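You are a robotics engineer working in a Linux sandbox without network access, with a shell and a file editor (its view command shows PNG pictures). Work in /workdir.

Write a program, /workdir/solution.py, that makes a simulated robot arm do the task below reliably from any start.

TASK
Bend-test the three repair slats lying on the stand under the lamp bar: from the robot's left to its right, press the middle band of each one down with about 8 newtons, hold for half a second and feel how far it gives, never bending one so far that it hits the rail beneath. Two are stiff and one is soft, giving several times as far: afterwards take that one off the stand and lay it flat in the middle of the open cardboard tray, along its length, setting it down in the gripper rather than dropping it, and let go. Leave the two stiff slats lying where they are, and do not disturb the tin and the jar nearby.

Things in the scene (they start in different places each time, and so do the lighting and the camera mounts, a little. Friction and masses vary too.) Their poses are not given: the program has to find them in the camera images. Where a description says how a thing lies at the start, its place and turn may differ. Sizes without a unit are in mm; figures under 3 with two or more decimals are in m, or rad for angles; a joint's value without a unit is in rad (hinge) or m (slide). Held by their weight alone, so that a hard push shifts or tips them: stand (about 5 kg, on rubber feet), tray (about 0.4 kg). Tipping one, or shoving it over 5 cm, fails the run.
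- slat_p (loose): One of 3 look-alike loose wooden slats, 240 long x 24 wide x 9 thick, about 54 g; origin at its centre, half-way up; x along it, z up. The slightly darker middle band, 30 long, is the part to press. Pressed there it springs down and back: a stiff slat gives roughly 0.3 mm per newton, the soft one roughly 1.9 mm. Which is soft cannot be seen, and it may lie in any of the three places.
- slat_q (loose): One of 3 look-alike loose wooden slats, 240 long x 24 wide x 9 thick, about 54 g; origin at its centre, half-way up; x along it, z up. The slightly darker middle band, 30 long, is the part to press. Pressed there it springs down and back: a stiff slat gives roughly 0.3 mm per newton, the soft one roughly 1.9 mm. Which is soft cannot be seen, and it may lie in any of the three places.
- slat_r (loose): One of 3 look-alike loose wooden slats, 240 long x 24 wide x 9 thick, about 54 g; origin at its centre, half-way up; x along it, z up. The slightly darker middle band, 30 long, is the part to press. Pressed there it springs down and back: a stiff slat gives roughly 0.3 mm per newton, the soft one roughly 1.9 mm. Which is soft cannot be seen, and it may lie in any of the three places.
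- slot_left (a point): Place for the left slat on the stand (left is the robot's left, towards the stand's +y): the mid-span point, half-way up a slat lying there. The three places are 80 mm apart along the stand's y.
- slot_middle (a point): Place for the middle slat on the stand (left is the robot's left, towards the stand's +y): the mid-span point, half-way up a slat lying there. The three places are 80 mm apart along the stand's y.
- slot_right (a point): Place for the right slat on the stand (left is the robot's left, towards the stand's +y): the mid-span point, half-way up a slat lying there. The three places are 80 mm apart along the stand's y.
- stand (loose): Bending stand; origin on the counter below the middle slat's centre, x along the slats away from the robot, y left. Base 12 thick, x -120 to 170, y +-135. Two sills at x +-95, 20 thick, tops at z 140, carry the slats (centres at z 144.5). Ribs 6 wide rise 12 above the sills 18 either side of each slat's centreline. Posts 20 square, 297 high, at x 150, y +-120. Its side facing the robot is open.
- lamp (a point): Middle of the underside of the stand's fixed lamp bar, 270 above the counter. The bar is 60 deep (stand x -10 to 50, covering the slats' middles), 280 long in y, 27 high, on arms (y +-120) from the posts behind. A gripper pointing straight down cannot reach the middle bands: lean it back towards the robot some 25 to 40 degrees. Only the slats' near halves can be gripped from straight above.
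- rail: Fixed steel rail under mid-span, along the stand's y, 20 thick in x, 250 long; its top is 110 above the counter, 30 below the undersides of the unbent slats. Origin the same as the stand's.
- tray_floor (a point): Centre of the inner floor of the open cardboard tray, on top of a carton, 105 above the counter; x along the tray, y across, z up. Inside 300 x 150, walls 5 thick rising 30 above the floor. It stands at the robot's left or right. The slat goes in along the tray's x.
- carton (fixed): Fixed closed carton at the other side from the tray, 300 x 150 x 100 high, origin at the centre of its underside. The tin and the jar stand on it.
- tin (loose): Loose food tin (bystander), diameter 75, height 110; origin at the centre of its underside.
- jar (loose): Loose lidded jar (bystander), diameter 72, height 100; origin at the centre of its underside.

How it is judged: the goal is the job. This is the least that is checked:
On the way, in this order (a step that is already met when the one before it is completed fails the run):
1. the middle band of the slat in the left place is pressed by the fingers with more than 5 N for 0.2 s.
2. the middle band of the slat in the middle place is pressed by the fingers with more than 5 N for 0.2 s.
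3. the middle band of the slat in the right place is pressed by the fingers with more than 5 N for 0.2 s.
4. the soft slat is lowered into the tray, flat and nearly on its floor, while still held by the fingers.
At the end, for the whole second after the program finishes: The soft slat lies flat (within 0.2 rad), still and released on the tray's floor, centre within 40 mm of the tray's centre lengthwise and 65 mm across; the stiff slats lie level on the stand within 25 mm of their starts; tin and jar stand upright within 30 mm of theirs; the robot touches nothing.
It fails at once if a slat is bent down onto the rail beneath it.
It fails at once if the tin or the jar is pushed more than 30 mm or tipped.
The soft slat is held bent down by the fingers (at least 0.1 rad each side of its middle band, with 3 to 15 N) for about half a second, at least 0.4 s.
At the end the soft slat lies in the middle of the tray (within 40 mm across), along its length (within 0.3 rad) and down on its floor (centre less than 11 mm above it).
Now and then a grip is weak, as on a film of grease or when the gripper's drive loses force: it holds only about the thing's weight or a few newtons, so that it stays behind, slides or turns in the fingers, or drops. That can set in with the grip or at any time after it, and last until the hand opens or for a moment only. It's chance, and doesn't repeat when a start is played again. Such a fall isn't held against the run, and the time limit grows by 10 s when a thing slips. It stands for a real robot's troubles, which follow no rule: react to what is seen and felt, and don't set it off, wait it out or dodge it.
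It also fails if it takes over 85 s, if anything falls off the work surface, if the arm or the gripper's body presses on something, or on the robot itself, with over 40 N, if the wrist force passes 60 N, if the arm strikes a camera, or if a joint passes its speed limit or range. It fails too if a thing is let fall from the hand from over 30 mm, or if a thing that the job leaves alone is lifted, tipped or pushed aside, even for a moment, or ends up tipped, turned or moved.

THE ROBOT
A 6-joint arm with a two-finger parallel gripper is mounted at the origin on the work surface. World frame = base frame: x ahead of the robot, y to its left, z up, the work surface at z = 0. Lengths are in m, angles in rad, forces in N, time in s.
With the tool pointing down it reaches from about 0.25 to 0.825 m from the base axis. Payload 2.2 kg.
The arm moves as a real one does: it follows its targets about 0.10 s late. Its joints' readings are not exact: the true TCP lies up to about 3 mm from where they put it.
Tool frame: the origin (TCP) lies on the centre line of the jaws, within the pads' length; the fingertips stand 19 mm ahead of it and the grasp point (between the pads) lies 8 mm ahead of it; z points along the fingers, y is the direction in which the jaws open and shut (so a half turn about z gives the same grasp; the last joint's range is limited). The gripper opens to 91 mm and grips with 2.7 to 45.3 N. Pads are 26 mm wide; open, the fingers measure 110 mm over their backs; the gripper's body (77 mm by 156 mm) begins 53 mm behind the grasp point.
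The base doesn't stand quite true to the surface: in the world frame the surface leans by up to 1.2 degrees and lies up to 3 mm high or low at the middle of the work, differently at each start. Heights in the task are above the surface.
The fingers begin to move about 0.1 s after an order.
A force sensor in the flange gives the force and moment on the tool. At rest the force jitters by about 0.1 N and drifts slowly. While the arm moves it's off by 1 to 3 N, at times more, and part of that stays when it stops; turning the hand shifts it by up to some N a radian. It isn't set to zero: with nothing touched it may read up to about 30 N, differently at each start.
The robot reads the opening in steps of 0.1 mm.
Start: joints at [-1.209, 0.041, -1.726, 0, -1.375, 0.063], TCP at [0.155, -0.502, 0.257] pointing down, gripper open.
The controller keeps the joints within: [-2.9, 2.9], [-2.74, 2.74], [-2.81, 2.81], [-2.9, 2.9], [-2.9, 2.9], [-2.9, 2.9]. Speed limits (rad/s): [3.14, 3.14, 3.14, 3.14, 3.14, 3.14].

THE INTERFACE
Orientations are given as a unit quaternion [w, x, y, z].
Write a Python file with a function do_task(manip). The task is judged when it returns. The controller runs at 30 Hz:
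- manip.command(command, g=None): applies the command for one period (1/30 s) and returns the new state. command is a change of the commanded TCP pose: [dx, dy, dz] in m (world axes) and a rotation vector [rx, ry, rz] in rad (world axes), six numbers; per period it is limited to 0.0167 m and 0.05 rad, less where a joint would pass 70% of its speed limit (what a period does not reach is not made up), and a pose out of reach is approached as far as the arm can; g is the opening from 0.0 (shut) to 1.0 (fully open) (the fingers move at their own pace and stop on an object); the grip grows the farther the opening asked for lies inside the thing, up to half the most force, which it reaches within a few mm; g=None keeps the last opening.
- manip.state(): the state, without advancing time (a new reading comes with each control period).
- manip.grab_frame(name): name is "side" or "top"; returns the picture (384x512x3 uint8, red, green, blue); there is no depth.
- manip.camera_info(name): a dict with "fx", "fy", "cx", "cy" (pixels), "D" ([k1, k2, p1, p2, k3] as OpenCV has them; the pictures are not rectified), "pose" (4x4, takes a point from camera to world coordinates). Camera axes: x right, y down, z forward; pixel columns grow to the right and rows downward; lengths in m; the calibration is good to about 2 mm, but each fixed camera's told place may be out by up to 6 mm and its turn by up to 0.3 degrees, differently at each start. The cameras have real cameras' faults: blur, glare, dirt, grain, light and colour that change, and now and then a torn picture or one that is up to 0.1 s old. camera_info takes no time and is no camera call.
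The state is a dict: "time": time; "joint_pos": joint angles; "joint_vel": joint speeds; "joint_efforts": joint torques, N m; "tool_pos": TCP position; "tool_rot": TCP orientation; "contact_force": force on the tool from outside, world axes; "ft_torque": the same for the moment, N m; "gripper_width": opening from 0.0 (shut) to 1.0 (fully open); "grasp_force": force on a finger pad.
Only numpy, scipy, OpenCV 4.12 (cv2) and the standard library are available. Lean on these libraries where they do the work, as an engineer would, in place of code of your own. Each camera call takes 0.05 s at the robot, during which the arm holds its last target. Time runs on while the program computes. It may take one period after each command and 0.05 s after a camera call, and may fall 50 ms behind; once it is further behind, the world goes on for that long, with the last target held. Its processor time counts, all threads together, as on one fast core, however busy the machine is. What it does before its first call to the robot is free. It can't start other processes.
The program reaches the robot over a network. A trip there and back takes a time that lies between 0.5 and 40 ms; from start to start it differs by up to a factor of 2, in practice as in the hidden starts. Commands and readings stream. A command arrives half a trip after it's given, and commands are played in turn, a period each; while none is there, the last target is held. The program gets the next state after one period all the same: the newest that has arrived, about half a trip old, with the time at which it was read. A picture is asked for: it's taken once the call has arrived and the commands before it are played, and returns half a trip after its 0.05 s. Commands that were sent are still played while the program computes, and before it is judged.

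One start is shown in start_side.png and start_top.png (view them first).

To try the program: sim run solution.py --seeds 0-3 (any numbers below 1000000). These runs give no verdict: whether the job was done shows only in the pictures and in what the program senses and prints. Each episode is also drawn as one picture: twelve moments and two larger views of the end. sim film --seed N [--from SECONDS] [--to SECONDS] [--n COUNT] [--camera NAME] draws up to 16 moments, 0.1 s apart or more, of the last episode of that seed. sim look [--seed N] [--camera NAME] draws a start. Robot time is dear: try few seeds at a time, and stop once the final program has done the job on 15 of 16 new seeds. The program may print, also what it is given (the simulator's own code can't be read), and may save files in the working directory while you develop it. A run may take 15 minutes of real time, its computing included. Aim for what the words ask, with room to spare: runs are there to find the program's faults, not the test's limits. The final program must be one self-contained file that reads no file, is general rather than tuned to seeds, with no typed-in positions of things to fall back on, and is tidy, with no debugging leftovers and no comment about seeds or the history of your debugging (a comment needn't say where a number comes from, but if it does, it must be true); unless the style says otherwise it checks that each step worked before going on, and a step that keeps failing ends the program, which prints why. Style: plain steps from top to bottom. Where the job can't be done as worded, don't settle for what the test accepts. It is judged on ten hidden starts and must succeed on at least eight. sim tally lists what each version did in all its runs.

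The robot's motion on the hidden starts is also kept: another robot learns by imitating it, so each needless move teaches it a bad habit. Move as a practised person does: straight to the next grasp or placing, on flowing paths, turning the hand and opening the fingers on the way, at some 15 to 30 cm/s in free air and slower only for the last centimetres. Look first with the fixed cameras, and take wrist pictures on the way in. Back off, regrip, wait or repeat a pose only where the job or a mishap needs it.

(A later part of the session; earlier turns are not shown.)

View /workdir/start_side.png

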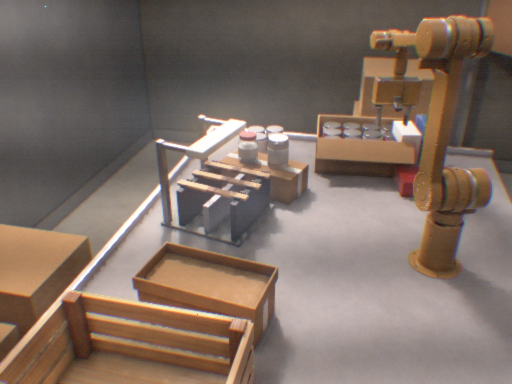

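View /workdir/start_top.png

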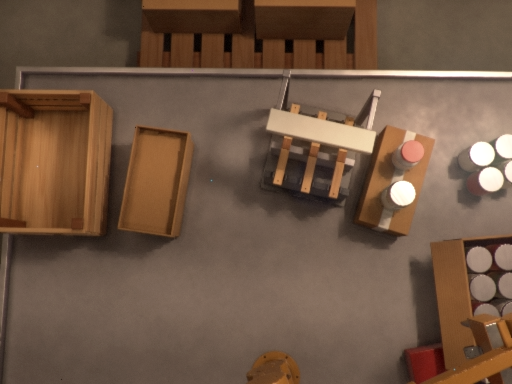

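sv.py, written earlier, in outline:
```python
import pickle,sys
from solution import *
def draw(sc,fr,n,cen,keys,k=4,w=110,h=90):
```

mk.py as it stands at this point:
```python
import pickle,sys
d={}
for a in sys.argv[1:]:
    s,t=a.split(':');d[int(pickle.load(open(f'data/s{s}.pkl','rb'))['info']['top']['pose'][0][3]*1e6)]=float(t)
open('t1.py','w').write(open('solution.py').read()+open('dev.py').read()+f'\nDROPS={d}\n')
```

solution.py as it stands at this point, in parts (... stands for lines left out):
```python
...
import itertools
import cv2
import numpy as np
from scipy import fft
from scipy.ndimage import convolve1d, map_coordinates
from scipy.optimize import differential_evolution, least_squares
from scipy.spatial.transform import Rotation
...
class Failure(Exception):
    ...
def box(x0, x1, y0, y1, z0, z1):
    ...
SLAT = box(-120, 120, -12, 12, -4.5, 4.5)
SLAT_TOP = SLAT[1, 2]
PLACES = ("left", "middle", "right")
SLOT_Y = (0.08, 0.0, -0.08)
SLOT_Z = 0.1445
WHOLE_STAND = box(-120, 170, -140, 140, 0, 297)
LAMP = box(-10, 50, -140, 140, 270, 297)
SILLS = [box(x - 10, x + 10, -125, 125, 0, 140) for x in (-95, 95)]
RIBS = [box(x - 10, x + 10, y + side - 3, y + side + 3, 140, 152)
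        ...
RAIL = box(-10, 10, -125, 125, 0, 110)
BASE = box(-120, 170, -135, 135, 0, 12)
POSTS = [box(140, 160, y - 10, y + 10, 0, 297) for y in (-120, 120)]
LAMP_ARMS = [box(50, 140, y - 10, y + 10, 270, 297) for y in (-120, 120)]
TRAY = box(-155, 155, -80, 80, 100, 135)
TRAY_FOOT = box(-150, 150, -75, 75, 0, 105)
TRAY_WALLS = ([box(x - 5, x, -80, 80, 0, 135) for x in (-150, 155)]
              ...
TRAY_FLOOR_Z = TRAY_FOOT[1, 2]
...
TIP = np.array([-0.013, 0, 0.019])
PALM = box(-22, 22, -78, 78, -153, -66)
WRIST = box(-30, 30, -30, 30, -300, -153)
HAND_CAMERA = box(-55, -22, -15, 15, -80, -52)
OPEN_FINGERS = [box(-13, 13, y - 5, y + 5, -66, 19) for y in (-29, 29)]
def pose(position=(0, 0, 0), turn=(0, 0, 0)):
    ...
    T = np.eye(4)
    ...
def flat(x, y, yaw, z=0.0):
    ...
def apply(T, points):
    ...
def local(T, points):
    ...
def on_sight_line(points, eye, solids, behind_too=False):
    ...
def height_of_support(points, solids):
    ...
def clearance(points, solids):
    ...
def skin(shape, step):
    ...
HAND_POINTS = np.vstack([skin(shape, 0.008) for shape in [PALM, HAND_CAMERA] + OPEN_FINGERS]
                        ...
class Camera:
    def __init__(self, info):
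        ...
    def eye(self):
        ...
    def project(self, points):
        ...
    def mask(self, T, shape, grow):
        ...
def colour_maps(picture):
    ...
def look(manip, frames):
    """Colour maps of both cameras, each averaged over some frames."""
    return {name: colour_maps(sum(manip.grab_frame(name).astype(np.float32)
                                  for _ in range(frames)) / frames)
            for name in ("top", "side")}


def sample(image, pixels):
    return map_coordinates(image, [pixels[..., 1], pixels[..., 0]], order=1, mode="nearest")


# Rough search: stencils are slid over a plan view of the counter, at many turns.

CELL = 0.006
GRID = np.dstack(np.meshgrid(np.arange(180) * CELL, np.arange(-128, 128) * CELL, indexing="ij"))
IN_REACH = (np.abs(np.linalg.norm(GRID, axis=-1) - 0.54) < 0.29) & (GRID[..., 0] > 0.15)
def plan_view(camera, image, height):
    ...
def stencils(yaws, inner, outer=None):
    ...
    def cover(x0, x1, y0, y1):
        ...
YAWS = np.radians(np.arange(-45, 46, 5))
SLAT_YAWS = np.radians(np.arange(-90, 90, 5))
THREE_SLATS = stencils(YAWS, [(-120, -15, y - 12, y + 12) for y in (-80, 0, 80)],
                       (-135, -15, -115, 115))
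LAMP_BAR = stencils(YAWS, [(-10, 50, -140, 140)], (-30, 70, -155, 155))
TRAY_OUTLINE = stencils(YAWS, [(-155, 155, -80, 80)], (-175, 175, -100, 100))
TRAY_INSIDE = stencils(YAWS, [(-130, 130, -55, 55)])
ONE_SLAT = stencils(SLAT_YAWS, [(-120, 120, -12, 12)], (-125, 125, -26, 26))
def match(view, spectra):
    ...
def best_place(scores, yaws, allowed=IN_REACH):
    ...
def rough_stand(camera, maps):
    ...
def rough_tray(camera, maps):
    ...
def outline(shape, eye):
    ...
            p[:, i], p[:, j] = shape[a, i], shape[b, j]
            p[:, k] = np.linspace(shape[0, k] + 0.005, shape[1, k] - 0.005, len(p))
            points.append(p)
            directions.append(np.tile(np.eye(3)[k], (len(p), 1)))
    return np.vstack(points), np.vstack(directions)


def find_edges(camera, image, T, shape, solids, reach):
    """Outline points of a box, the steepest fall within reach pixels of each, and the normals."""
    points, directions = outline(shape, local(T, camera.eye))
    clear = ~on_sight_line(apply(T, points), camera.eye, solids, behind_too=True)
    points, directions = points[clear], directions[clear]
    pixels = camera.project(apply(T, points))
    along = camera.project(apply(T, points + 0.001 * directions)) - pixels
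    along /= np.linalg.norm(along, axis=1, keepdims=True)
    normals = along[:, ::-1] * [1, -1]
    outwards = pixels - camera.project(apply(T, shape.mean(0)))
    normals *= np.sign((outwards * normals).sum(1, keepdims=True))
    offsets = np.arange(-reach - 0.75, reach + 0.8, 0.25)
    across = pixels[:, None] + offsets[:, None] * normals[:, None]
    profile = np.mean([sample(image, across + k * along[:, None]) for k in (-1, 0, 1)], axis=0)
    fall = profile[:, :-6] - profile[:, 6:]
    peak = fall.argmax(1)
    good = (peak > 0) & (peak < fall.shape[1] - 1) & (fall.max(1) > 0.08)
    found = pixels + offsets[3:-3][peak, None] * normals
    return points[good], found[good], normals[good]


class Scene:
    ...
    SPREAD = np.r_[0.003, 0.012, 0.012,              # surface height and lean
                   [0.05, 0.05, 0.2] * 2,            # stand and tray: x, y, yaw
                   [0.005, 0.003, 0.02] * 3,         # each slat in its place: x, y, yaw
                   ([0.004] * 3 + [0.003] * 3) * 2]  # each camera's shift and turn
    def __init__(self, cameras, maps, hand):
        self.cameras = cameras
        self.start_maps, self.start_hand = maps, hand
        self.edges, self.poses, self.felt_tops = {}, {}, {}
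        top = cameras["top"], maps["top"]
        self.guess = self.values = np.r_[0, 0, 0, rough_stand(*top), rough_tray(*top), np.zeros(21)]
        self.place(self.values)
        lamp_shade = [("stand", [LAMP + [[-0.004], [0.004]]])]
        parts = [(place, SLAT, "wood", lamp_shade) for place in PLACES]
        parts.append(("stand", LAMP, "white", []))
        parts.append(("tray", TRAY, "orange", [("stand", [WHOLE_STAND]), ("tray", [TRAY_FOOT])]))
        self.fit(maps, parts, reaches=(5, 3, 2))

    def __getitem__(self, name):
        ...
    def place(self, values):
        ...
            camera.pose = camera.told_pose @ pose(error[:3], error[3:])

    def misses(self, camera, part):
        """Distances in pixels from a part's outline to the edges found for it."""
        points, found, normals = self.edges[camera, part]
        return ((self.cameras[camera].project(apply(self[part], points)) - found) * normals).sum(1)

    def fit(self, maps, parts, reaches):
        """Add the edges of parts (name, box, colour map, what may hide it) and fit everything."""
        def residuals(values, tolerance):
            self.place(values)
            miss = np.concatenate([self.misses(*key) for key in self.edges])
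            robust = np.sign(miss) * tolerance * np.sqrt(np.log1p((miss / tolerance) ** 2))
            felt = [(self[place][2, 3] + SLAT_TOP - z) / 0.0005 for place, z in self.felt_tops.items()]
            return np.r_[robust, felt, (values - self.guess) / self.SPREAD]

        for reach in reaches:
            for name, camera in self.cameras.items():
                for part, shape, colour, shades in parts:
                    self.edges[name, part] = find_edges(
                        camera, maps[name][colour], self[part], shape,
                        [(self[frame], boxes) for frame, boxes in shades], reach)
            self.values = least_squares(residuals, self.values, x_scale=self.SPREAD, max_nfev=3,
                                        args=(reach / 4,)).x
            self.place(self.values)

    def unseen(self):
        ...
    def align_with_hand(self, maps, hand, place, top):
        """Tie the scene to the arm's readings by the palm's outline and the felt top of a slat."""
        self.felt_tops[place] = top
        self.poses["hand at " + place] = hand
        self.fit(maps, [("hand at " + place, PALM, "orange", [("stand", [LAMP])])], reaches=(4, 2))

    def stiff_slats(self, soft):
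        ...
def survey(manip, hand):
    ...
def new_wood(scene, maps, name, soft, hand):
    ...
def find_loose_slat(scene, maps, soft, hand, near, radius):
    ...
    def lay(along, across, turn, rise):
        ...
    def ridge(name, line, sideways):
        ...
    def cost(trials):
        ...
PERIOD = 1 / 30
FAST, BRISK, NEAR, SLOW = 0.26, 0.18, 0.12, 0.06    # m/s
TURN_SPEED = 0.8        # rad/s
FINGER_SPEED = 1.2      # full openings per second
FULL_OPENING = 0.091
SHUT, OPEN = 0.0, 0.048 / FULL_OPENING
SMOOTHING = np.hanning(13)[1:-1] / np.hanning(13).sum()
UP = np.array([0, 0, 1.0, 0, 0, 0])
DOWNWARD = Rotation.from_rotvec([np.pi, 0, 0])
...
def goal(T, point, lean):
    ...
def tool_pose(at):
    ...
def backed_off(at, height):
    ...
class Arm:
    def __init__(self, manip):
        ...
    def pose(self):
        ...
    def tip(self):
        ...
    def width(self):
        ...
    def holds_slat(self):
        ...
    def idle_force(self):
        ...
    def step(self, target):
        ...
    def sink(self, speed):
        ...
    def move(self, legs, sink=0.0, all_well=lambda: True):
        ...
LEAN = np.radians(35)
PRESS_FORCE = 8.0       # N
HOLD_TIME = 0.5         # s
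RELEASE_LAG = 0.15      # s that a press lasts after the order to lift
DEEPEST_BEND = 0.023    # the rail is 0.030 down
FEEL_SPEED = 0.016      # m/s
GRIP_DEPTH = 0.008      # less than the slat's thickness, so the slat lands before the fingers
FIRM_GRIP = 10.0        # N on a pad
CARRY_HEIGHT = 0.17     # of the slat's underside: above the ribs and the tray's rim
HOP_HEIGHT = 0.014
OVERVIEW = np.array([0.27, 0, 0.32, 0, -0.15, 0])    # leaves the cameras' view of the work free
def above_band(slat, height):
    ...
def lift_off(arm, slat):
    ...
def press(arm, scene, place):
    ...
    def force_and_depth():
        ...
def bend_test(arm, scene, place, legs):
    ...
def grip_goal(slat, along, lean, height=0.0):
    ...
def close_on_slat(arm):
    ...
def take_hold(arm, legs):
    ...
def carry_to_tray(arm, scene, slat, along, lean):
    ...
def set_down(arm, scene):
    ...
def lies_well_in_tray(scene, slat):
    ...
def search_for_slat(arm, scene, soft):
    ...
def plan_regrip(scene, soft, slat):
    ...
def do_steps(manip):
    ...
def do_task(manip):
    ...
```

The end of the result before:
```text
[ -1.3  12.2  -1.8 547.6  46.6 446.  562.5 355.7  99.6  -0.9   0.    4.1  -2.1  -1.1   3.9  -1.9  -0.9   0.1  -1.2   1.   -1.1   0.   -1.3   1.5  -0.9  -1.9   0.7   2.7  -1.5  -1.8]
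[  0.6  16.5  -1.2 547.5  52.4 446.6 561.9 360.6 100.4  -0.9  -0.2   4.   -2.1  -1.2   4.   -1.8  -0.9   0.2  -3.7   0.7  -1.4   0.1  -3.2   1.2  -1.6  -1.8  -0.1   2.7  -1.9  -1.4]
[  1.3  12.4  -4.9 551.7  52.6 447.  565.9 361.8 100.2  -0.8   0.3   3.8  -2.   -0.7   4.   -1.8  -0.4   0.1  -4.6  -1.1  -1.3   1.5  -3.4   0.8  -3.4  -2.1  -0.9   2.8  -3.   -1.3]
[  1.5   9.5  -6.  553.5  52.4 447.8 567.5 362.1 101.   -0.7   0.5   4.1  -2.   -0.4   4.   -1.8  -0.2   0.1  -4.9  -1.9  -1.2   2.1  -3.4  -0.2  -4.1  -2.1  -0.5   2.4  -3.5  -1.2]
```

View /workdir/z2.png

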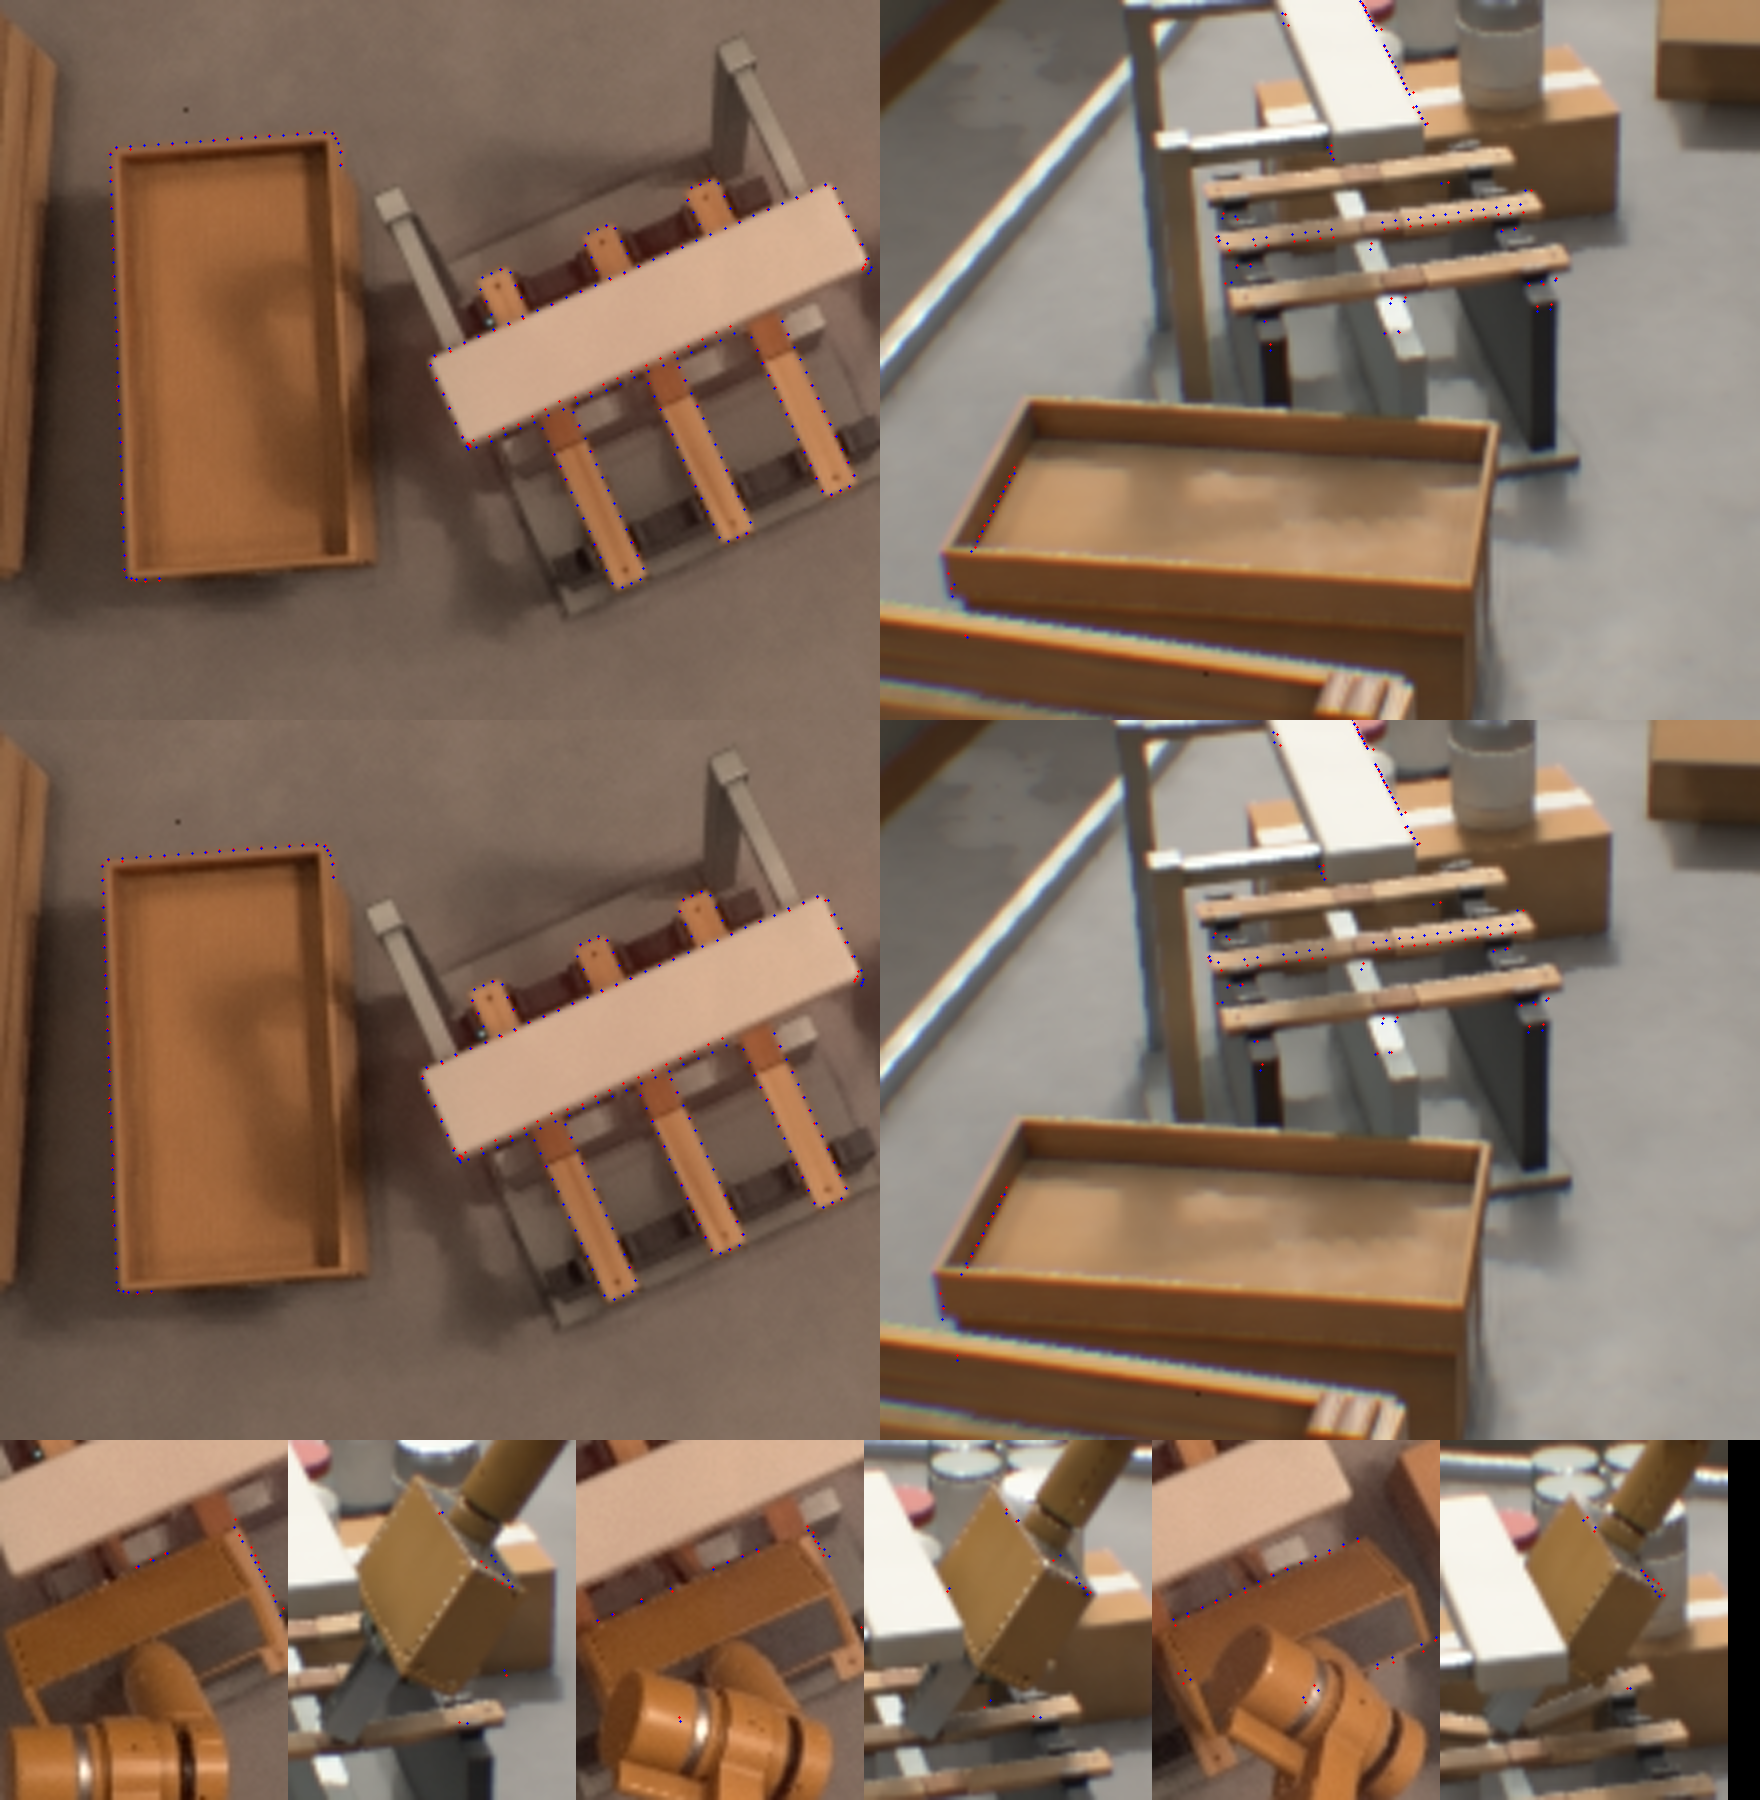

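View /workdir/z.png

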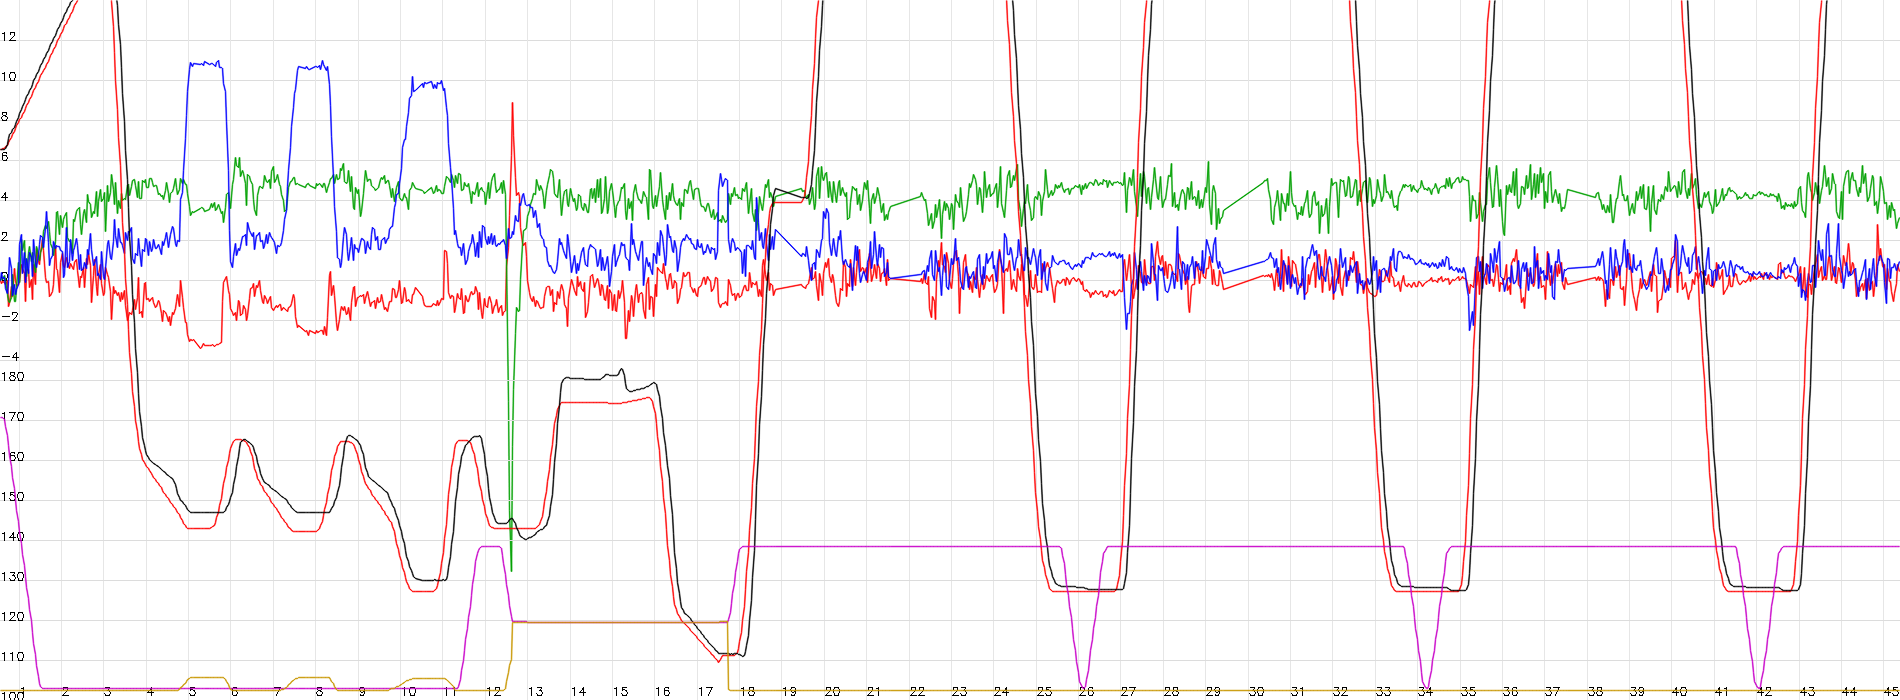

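```bash
cd /workdir; cp solution.py v8.py; python3 - <<'E'
t=open('solution.py').read()
def rep(a,b):
    global t
    assert t.count(a)==1,a
    t=t.replace(a,b)
rep('''def find_edges(camera, image, T, shape, solids, reach):
    """Outline points of a box, the steepest fall within reach pixels of each, and the normals."""
''','''def outline_in_view(camera, T, shape, solids):
    """A box's outline points that are clear of the solids, their pixels and outward normals."""
''')
rep('''    normals *= np.sign((outwards * normals).sum(1, keepdims=True))
''','''    return points, pixels, normals * np.sign((outwards * normals).sum(1, keepdims=True))


def find_edges(image, points, pixels, normals, reach):
    """Move each outline pixel to the steepest fall within reach; drop those that have none."""
    along = normals[:, ::-1] * [1, -1]
''')
rep('''        self.fit(maps, parts, reaches=(5, 3, 2))
''','''        self.fit(maps, parts, ("top",), reaches=(5, 3))
        self.aim_side_camera(maps["side"], parts)
        self.fit(maps, parts, ("top", "side"), reaches=(3, 2))
''')
rep('''    def fit(self, maps, parts, reaches):
''','''    def outline(self, camera, part, shape, shades):
        solids = [(self[frame], boxes) for frame, boxes in shades]
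        return outline_in_view(self.cameras[camera], self[part], shape, solids)

    def aim_side_camera(self, maps, parts):
        """Turn the side camera by the pixel shift that best lays the outlines on its picture."""
        shifts = np.array(list(itertools.product(range(-10, 11), repeat=2)))
        score = 0
        for part, shape, colour, shades in parts:
            _, pixels, normals = self.outline("side", part, shape, shades)
            inside, outside = (sample(maps[colour], shifts[:, None] + pixels + k * normals) for k in (-1, 1))
            score = score + np.clip(inside - outside, -0.3, 0.3).sum(1)
        right, down = shifts[score.argmax()] / self.cameras["side"].focal
        self.values[-3:-1] += down, -right
        self.place(self.values)

    def fit(self, maps, parts, cameras, reaches):
''')
rep('''            for name, camera in self.cameras.items():
                for part, shape, colour, shades in parts:
                    self.edges[name, part] = find_edges(
                        camera, maps[name][colour], self[part], shape,
                        [(self[frame], boxes) for frame, boxes in shades], reach)
''','''            for camera, (part, shape, colour, shades) in itertools.product(cameras, parts):
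                self.edges[camera, part] = find_edges(
                    maps[camera][colour], *self.outline(camera, part, shape, shades), reach)
''')
rep('''        self.fit(maps, [("hand at " + place, PALM, "orange", [("stand", [LAMP])])], reaches=(4, 2))
''','''        changes = {name: {"change": change_between(self.start_maps[name], maps[name])} for name in maps}
        self.fit(changes, [("hand at " + place, PALM, "change", [("stand", [LAMP])])],
                 ("top", "side"), reaches=(4, 2))
''')
rep('''def sample(image''','''def change_between(before, after):
    """How much each pixel has changed, from 0 to 1, a change of hue counting above a shadow."""
    hue = np.abs(after["orange"] - before["orange"])
    shade = np.abs(after["bright"] - before["bright"])
    return np.tanh(hue + 0.5 * shade)


def sample(image''')
open('solution.py','w').write(t)
E
cat > ev.py <<'E'
import glob,time,importlib,pickle,sys,numpy as np,cv2
import solution as N,v8 as O,sv
from sv import mp,draw
o=[]
for f in sorted(glob.glob('runs/*.pkl')):
    L,S,info,F,C=pickle.load(open(f,'rb'))
    if 'scene' not in C: continue
    for M in(O,N):
        t=time.time();sc=M.Scene({n:M.Camera(info[n]) for n in('top','side')},mp(S[:6]),M.tool_pose(L[0][1]));t=time.time()-t
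        inl=lambda c,p:int((abs(sc.misses(c,p))<.8).sum())
        s0=[inl('side',p) for p in (*M.PLACES,'stand','tray')];sh=[];b=sc['middle'][:3,3].copy()
        for i,p in enumerate(M.PLACES):
            sc.align_with_hand(mp(S[6+2*i:8+2*i]),C['scene'][1]['hand at '+p],p,C['scene'][1][p][2,3]+M.SLAT_TOP);sh.append((sc['middle'][:2,3]-b[:2])*1e3)
        print(f[5:11],M.__name__[:2],'%.2f'%t,s0,np.array(sh).ravel(),'final',sc['middle'][:2,3]*1e3,[inl(c,'hand at '+p) for c in sc.cameras for p in M.PLACES],sc.values[-6:]*1e3)
    o.append(np.hstack([np.hstack([draw(sc,S[6+2*i:8+2*i],n,M.apply(sc['hand at '+p],[0,0,-.1]),['hand at '+p],4,38,32) for n in sc.cameras]) for i,p in enumerate(M.PLACES)]))
cv2.imwrite('z2.png',np.vstack(o[:7]))
for s in range(16):
    d=pickle.load(open(f'data/s{s}.pkl','rb'));r=[]
    for M in(O,N):
        sc=M.Scene({n:M.Camera(d['info'][n]) for n in('top','side')},{n:M.colour_maps(np.mean(d['img'][n],0)) for n in d['img']},np.eye(4))
        r+=[[int((abs(sc.misses(c,p))<.8).sum()) for p in (*M.PLACES,'stand','tray')] for c in(('side',) if M is O else ('side','top'))]
    print(s,r,sc.values[-6:]*1e3)
E
OMP_NUM_THREADS=1 OPENBLAS_NUM_THREADS=1 python3 ev.py
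```

View /workdir/z2.png

```text
320311 v8 0.36 [6, 4, 3, 22, 11] [0.  5.1 3.6 6.4 5.2 6.8] final [551.1  49.7] [8, 12, 12, 2, 4, 3] [-4.1 -2.1 -0.5  2.4 -3.5 -1.2]
320311 so 0.44 [30, 34, 22, 14, 29] [4.5 5.8 5.6 4.  5.6 3.9] final [558.4  37.7] [25, 27, 14, 28, 22, 19] [-1.3  7.1 -2.3 -5.1 -1.6  1.4]
332380 v8 0.36 [50, 48, 29, 37, 16] [-1.6  0.7 -1.4  1.2 -1.1  1.3] final [554.6  69.1] [27, 28, 29, 23, 17, 19] [ 0.3 -1.3 -1.4  0.8  1.3 -1.4]
332380 so 0.44 [50, 48, 29, 37, 11] [-2.8 -0.6 -2.3 -0.7 -2.3  1.1] final [553.6  68.9] [26, 19, 29, 23, 26, 28] [ 0.8 -1.1 -2.5  0.9  1.7 -1.2]
336197 v8 0.37 [49, 46, 25, 47, 25] [-0.3  5.9 -0.2  6.3 -0.1  6.2] final [495.1  49.2] [31, 18, 34, 33, 26, 21] [ 0.6 -0.5 -1.9 -1.6  0.3 -1.3]
336197 so 0.45 [49, 43, 25, 45, 25] [-0.8  5.  -1.   5.9 -1.   6.2] final [494.5  49.1] [38, 31, 28, 35, 20, 26] [ 0.8 -0.7 -2.3 -1.8  0.4 -1.2]
339302 v8 0.39 [36, 23, 14, 8, 30] [6.8 0.9 7.  0.6 7.3 0.5] final [641.3  -5.3] [25, 16, 25, 41, 43, 46] [ 3.9  0.5 -0.3 -1.1  1.8 -0.1]
339302 so 0.45 [43, 30, 21, 67, 52] [1.4 2.9 1.8 2.1 1.9 1.6] final [641.1  -4.7] [14, 30, 30, 35, 41, 43] [ 3.3  1.  -1.2 -1.   2.4  0.4]
341021 v8 0.43 [48, 49, 32, 42, 48] [-0.5  4.3  0.3  4.4  0.8  4.2] final [561.   -1.1] [15, 24, 13, 33, 29, 18] [-1.3 -2.6 -4.6  2.8  0.6  3.4]
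341021 so 0.44 [49, 49, 32, 42, 48] [ 0.1  4.3 -0.1  2.8  0.5  2.9] final [560.7  -2.4] [24, 14, 25, 31, 33, 36] [-1.  -2.9 -4.9  3.2  0.3  2.3]
344261 v8 0.37 [48, 50, 41, 53, 33] [ 0.4 -0.2  0.5  0.1  0.6 -0.1] final [648.2   9. ] [33, 24, 28, 40, 47, 44] [ 0.9 -0.4  1.8  0.4 -0.2 -1.3]
344261 so 0.45 [51, 50, 41, 53, 35] [ 0.1 -0.6  0.3 -0.1  0.4  0.1] final [648.    9.1] [27, 17, 30, 34, 39, 43] [ 0.7 -0.   2.   0.5 -0.  -1.3]
350501 v8 0.43 [38, 31, 23, 31, 30] [0.6 6.7 1.4 7.9 1.8 8.2] final [491.3 148.7] [25, 36, 36, 15, 10, 13] [-1.6  2.3 -1.7 -2.5 -3.7  0.5]
350501 so 0.49 [38, 31, 22, 35, 30] [0.3 6.4 0.7 7.7 1.1 8.2] final [490.6 148.5] [26, 30, 29, 30, 28, 28] [-0.4  2.6 -2.8 -2.4 -3.8  1.3]
356862 v8 0.45 [44, 35, 29, 67, 7] [1.5 5.2 1.6 5.2 1.5 5.4] final [561.  -64.1] [32, 24, 20, 24, 31, 32] [-1.3 -0.1 -0.7 -1.3 -1.   0.2]
356862 so 0.45 [44, 35, 28, 67, 7] [0.8 3.8 0.7 5.  0.7 5.3] final [560.3 -64.1] [31, 31, 22, 18, 18, 28] [-0.5  0.4 -2.  -1.1 -1.1  0.3]
364691 v8 0.38 [49, 45, 38, 67, 41] [ 3.1 -2.   3.1 -2.   3.3 -2.5] final [625.5 122.1] [27, 19, 28, 38, 36, 33] [-0.5 -0.5 -0.2  0.7 -1.8  0.5]
364691 so 0.44 [49, 46, 38, 67, 41] [ 2.3 -2.8  2.5 -2.9  2.7 -2.9] final [625.  121.8] [26, 23, 31, 34, 35, 39] [ 0.4 -1.1 -1.4  0.5 -2.1  0.2]
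374459 v8 0.37 [34, 28, 23, 63, 21] [2.6 5.3 2.8 4.5 3.2 4. ] final [551.7  42.4] [26, 22, 27, 25, 34, 32] [-1.6 -1.9 -1.9  1.1 -0.6  1.1]
374459 so 0.45 [27, 29, 22, 54, 31] [2.9 2.6 3.6 2.2 4.2 2.3] final [551.5  42.5] [20, 32, 30, 20, 21, 17] [-1.8 -1.3 -2.5  1.5 -0.7  1.3]
374974 v8 0.37 [49, 41, 19, 38, 28] [-1.3 -0.  -1.4 -1.6 -1.6 -1.4] final [539.8 -48. ] [20, 29, 27, 27, 31, 35] [-0.6 -7.  -3.2  3.8  1.6  2.9]
374974 so 0.44 [49, 40, 16, 39, 28] [-2.5 -2.5 -2.6 -2.3 -2.4 -2. ] final [539.2 -48.3] [22, 25, 18, 26, 24, 34] [ 0.3 -5.7 -3.1  4.5  1.4  2. ]
0 [[48, 49, 32, 42, 48], [49, 49, 32, 42, 48], [36, 38, 36, 65, 70]] [-0.6 -2.2 -2.6  2.   0.2  0.8]
1 [[49, 45, 37, 67, 42], [49, 45, 38, 67, 42], [37, 36, 37, 58, 71]] [ 0.1  1.3 -0.7 -0.6 -0.5  0.5]
2 [[50, 48, 29, 37, 12], [50, 48, 29, 37, 11], [38, 37, 38, 41, 66]] [-0.4 -0.6 -1.6  1.8  1.  -1.2]
3 [[48, 45, 26, 46, 24], [49, 43, 26, 45, 10], [37, 38, 38, 30, 29]] [ 0.8 -0.9 -0.4 -0.1 -0.6 -2.7]
4 [[36, 30, 21, 62, 20], [29, 25, 20, 55, 31], [37, 38, 37, 67, 69]] [-0.4  0.7 -0.2 -0.4  1.3  0.8]
5 [[47, 50, 41, 53, 28], [51, 50, 41, 54, 33], [38, 37, 37, 40, 71]] [ 0.8  0.7  1.6  0.3  0.5 -0.4]
6 [[44, 35, 28, 67, 7], [44, 35, 30, 67, 7], [38, 37, 38, 68, 65]] [-0.1  1.3 -0.1 -0.9 -0.7  0.3]
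7 [[35, 31, 16, 40, 35], [35, 33, 14, 40, 32], [36, 38, 38, 40, 71]] [ 1.5 -0.3 -1.3 -0.1  1.5 -0. ]
8 [[37, 31, 23, 31, 30], [37, 31, 22, 35, 30], [38, 38, 38, 66, 69]] [-0.5  1.8 -1.1 -1.9 -2.2  0.3]
9 [[49, 40, 19, 38, 28], [49, 40, 18, 39, 28], [38, 38, 38, 63, 66]] [-1.1 -4.5 -2.3  3.2  0.   1.1]
10 [[48, 44, 33, 38, 30], [48, 45, 34, 38, 28], [37, 36, 38, 60, 71]] [ 1.6  0.8 -0.4  1.   0.2 -0.3]
11 [[36, 23, 17, 9, 31], [42, 30, 22, 59, 51], [36, 37, 38, 68, 71]] [ 3.6  0.1  0.1 -1.5  3.7  0.3]
12 [[37, 30, 23, 28, 50], [38, 28, 23, 28, 52], [38, 34, 37, 43, 69]] [ 0.7  1.4 -1.5 -2.1  1.1 -0.2]
13 [[49, 47, 33, 11, 25], [49, 47, 35, 37, 25], [37, 37, 37, 41, 69]] [-2.4  0.4 -1.6  0.5 -2.   0.3]
14 [[37, 30, 24, 38, 42], [38, 30, 16, 35, 31], [36, 35, 35, 38, 71]] [ 0.9  1.  -1.2 -1.2  0.7 -1. ]
15 [[25, 26, 22, 36, 17], [34, 27, 20, 21, 15], [38, 38, 37, 32, 70]] [-0.4 -0.8 -1.7  1.1 -0.1 -0.5]
```

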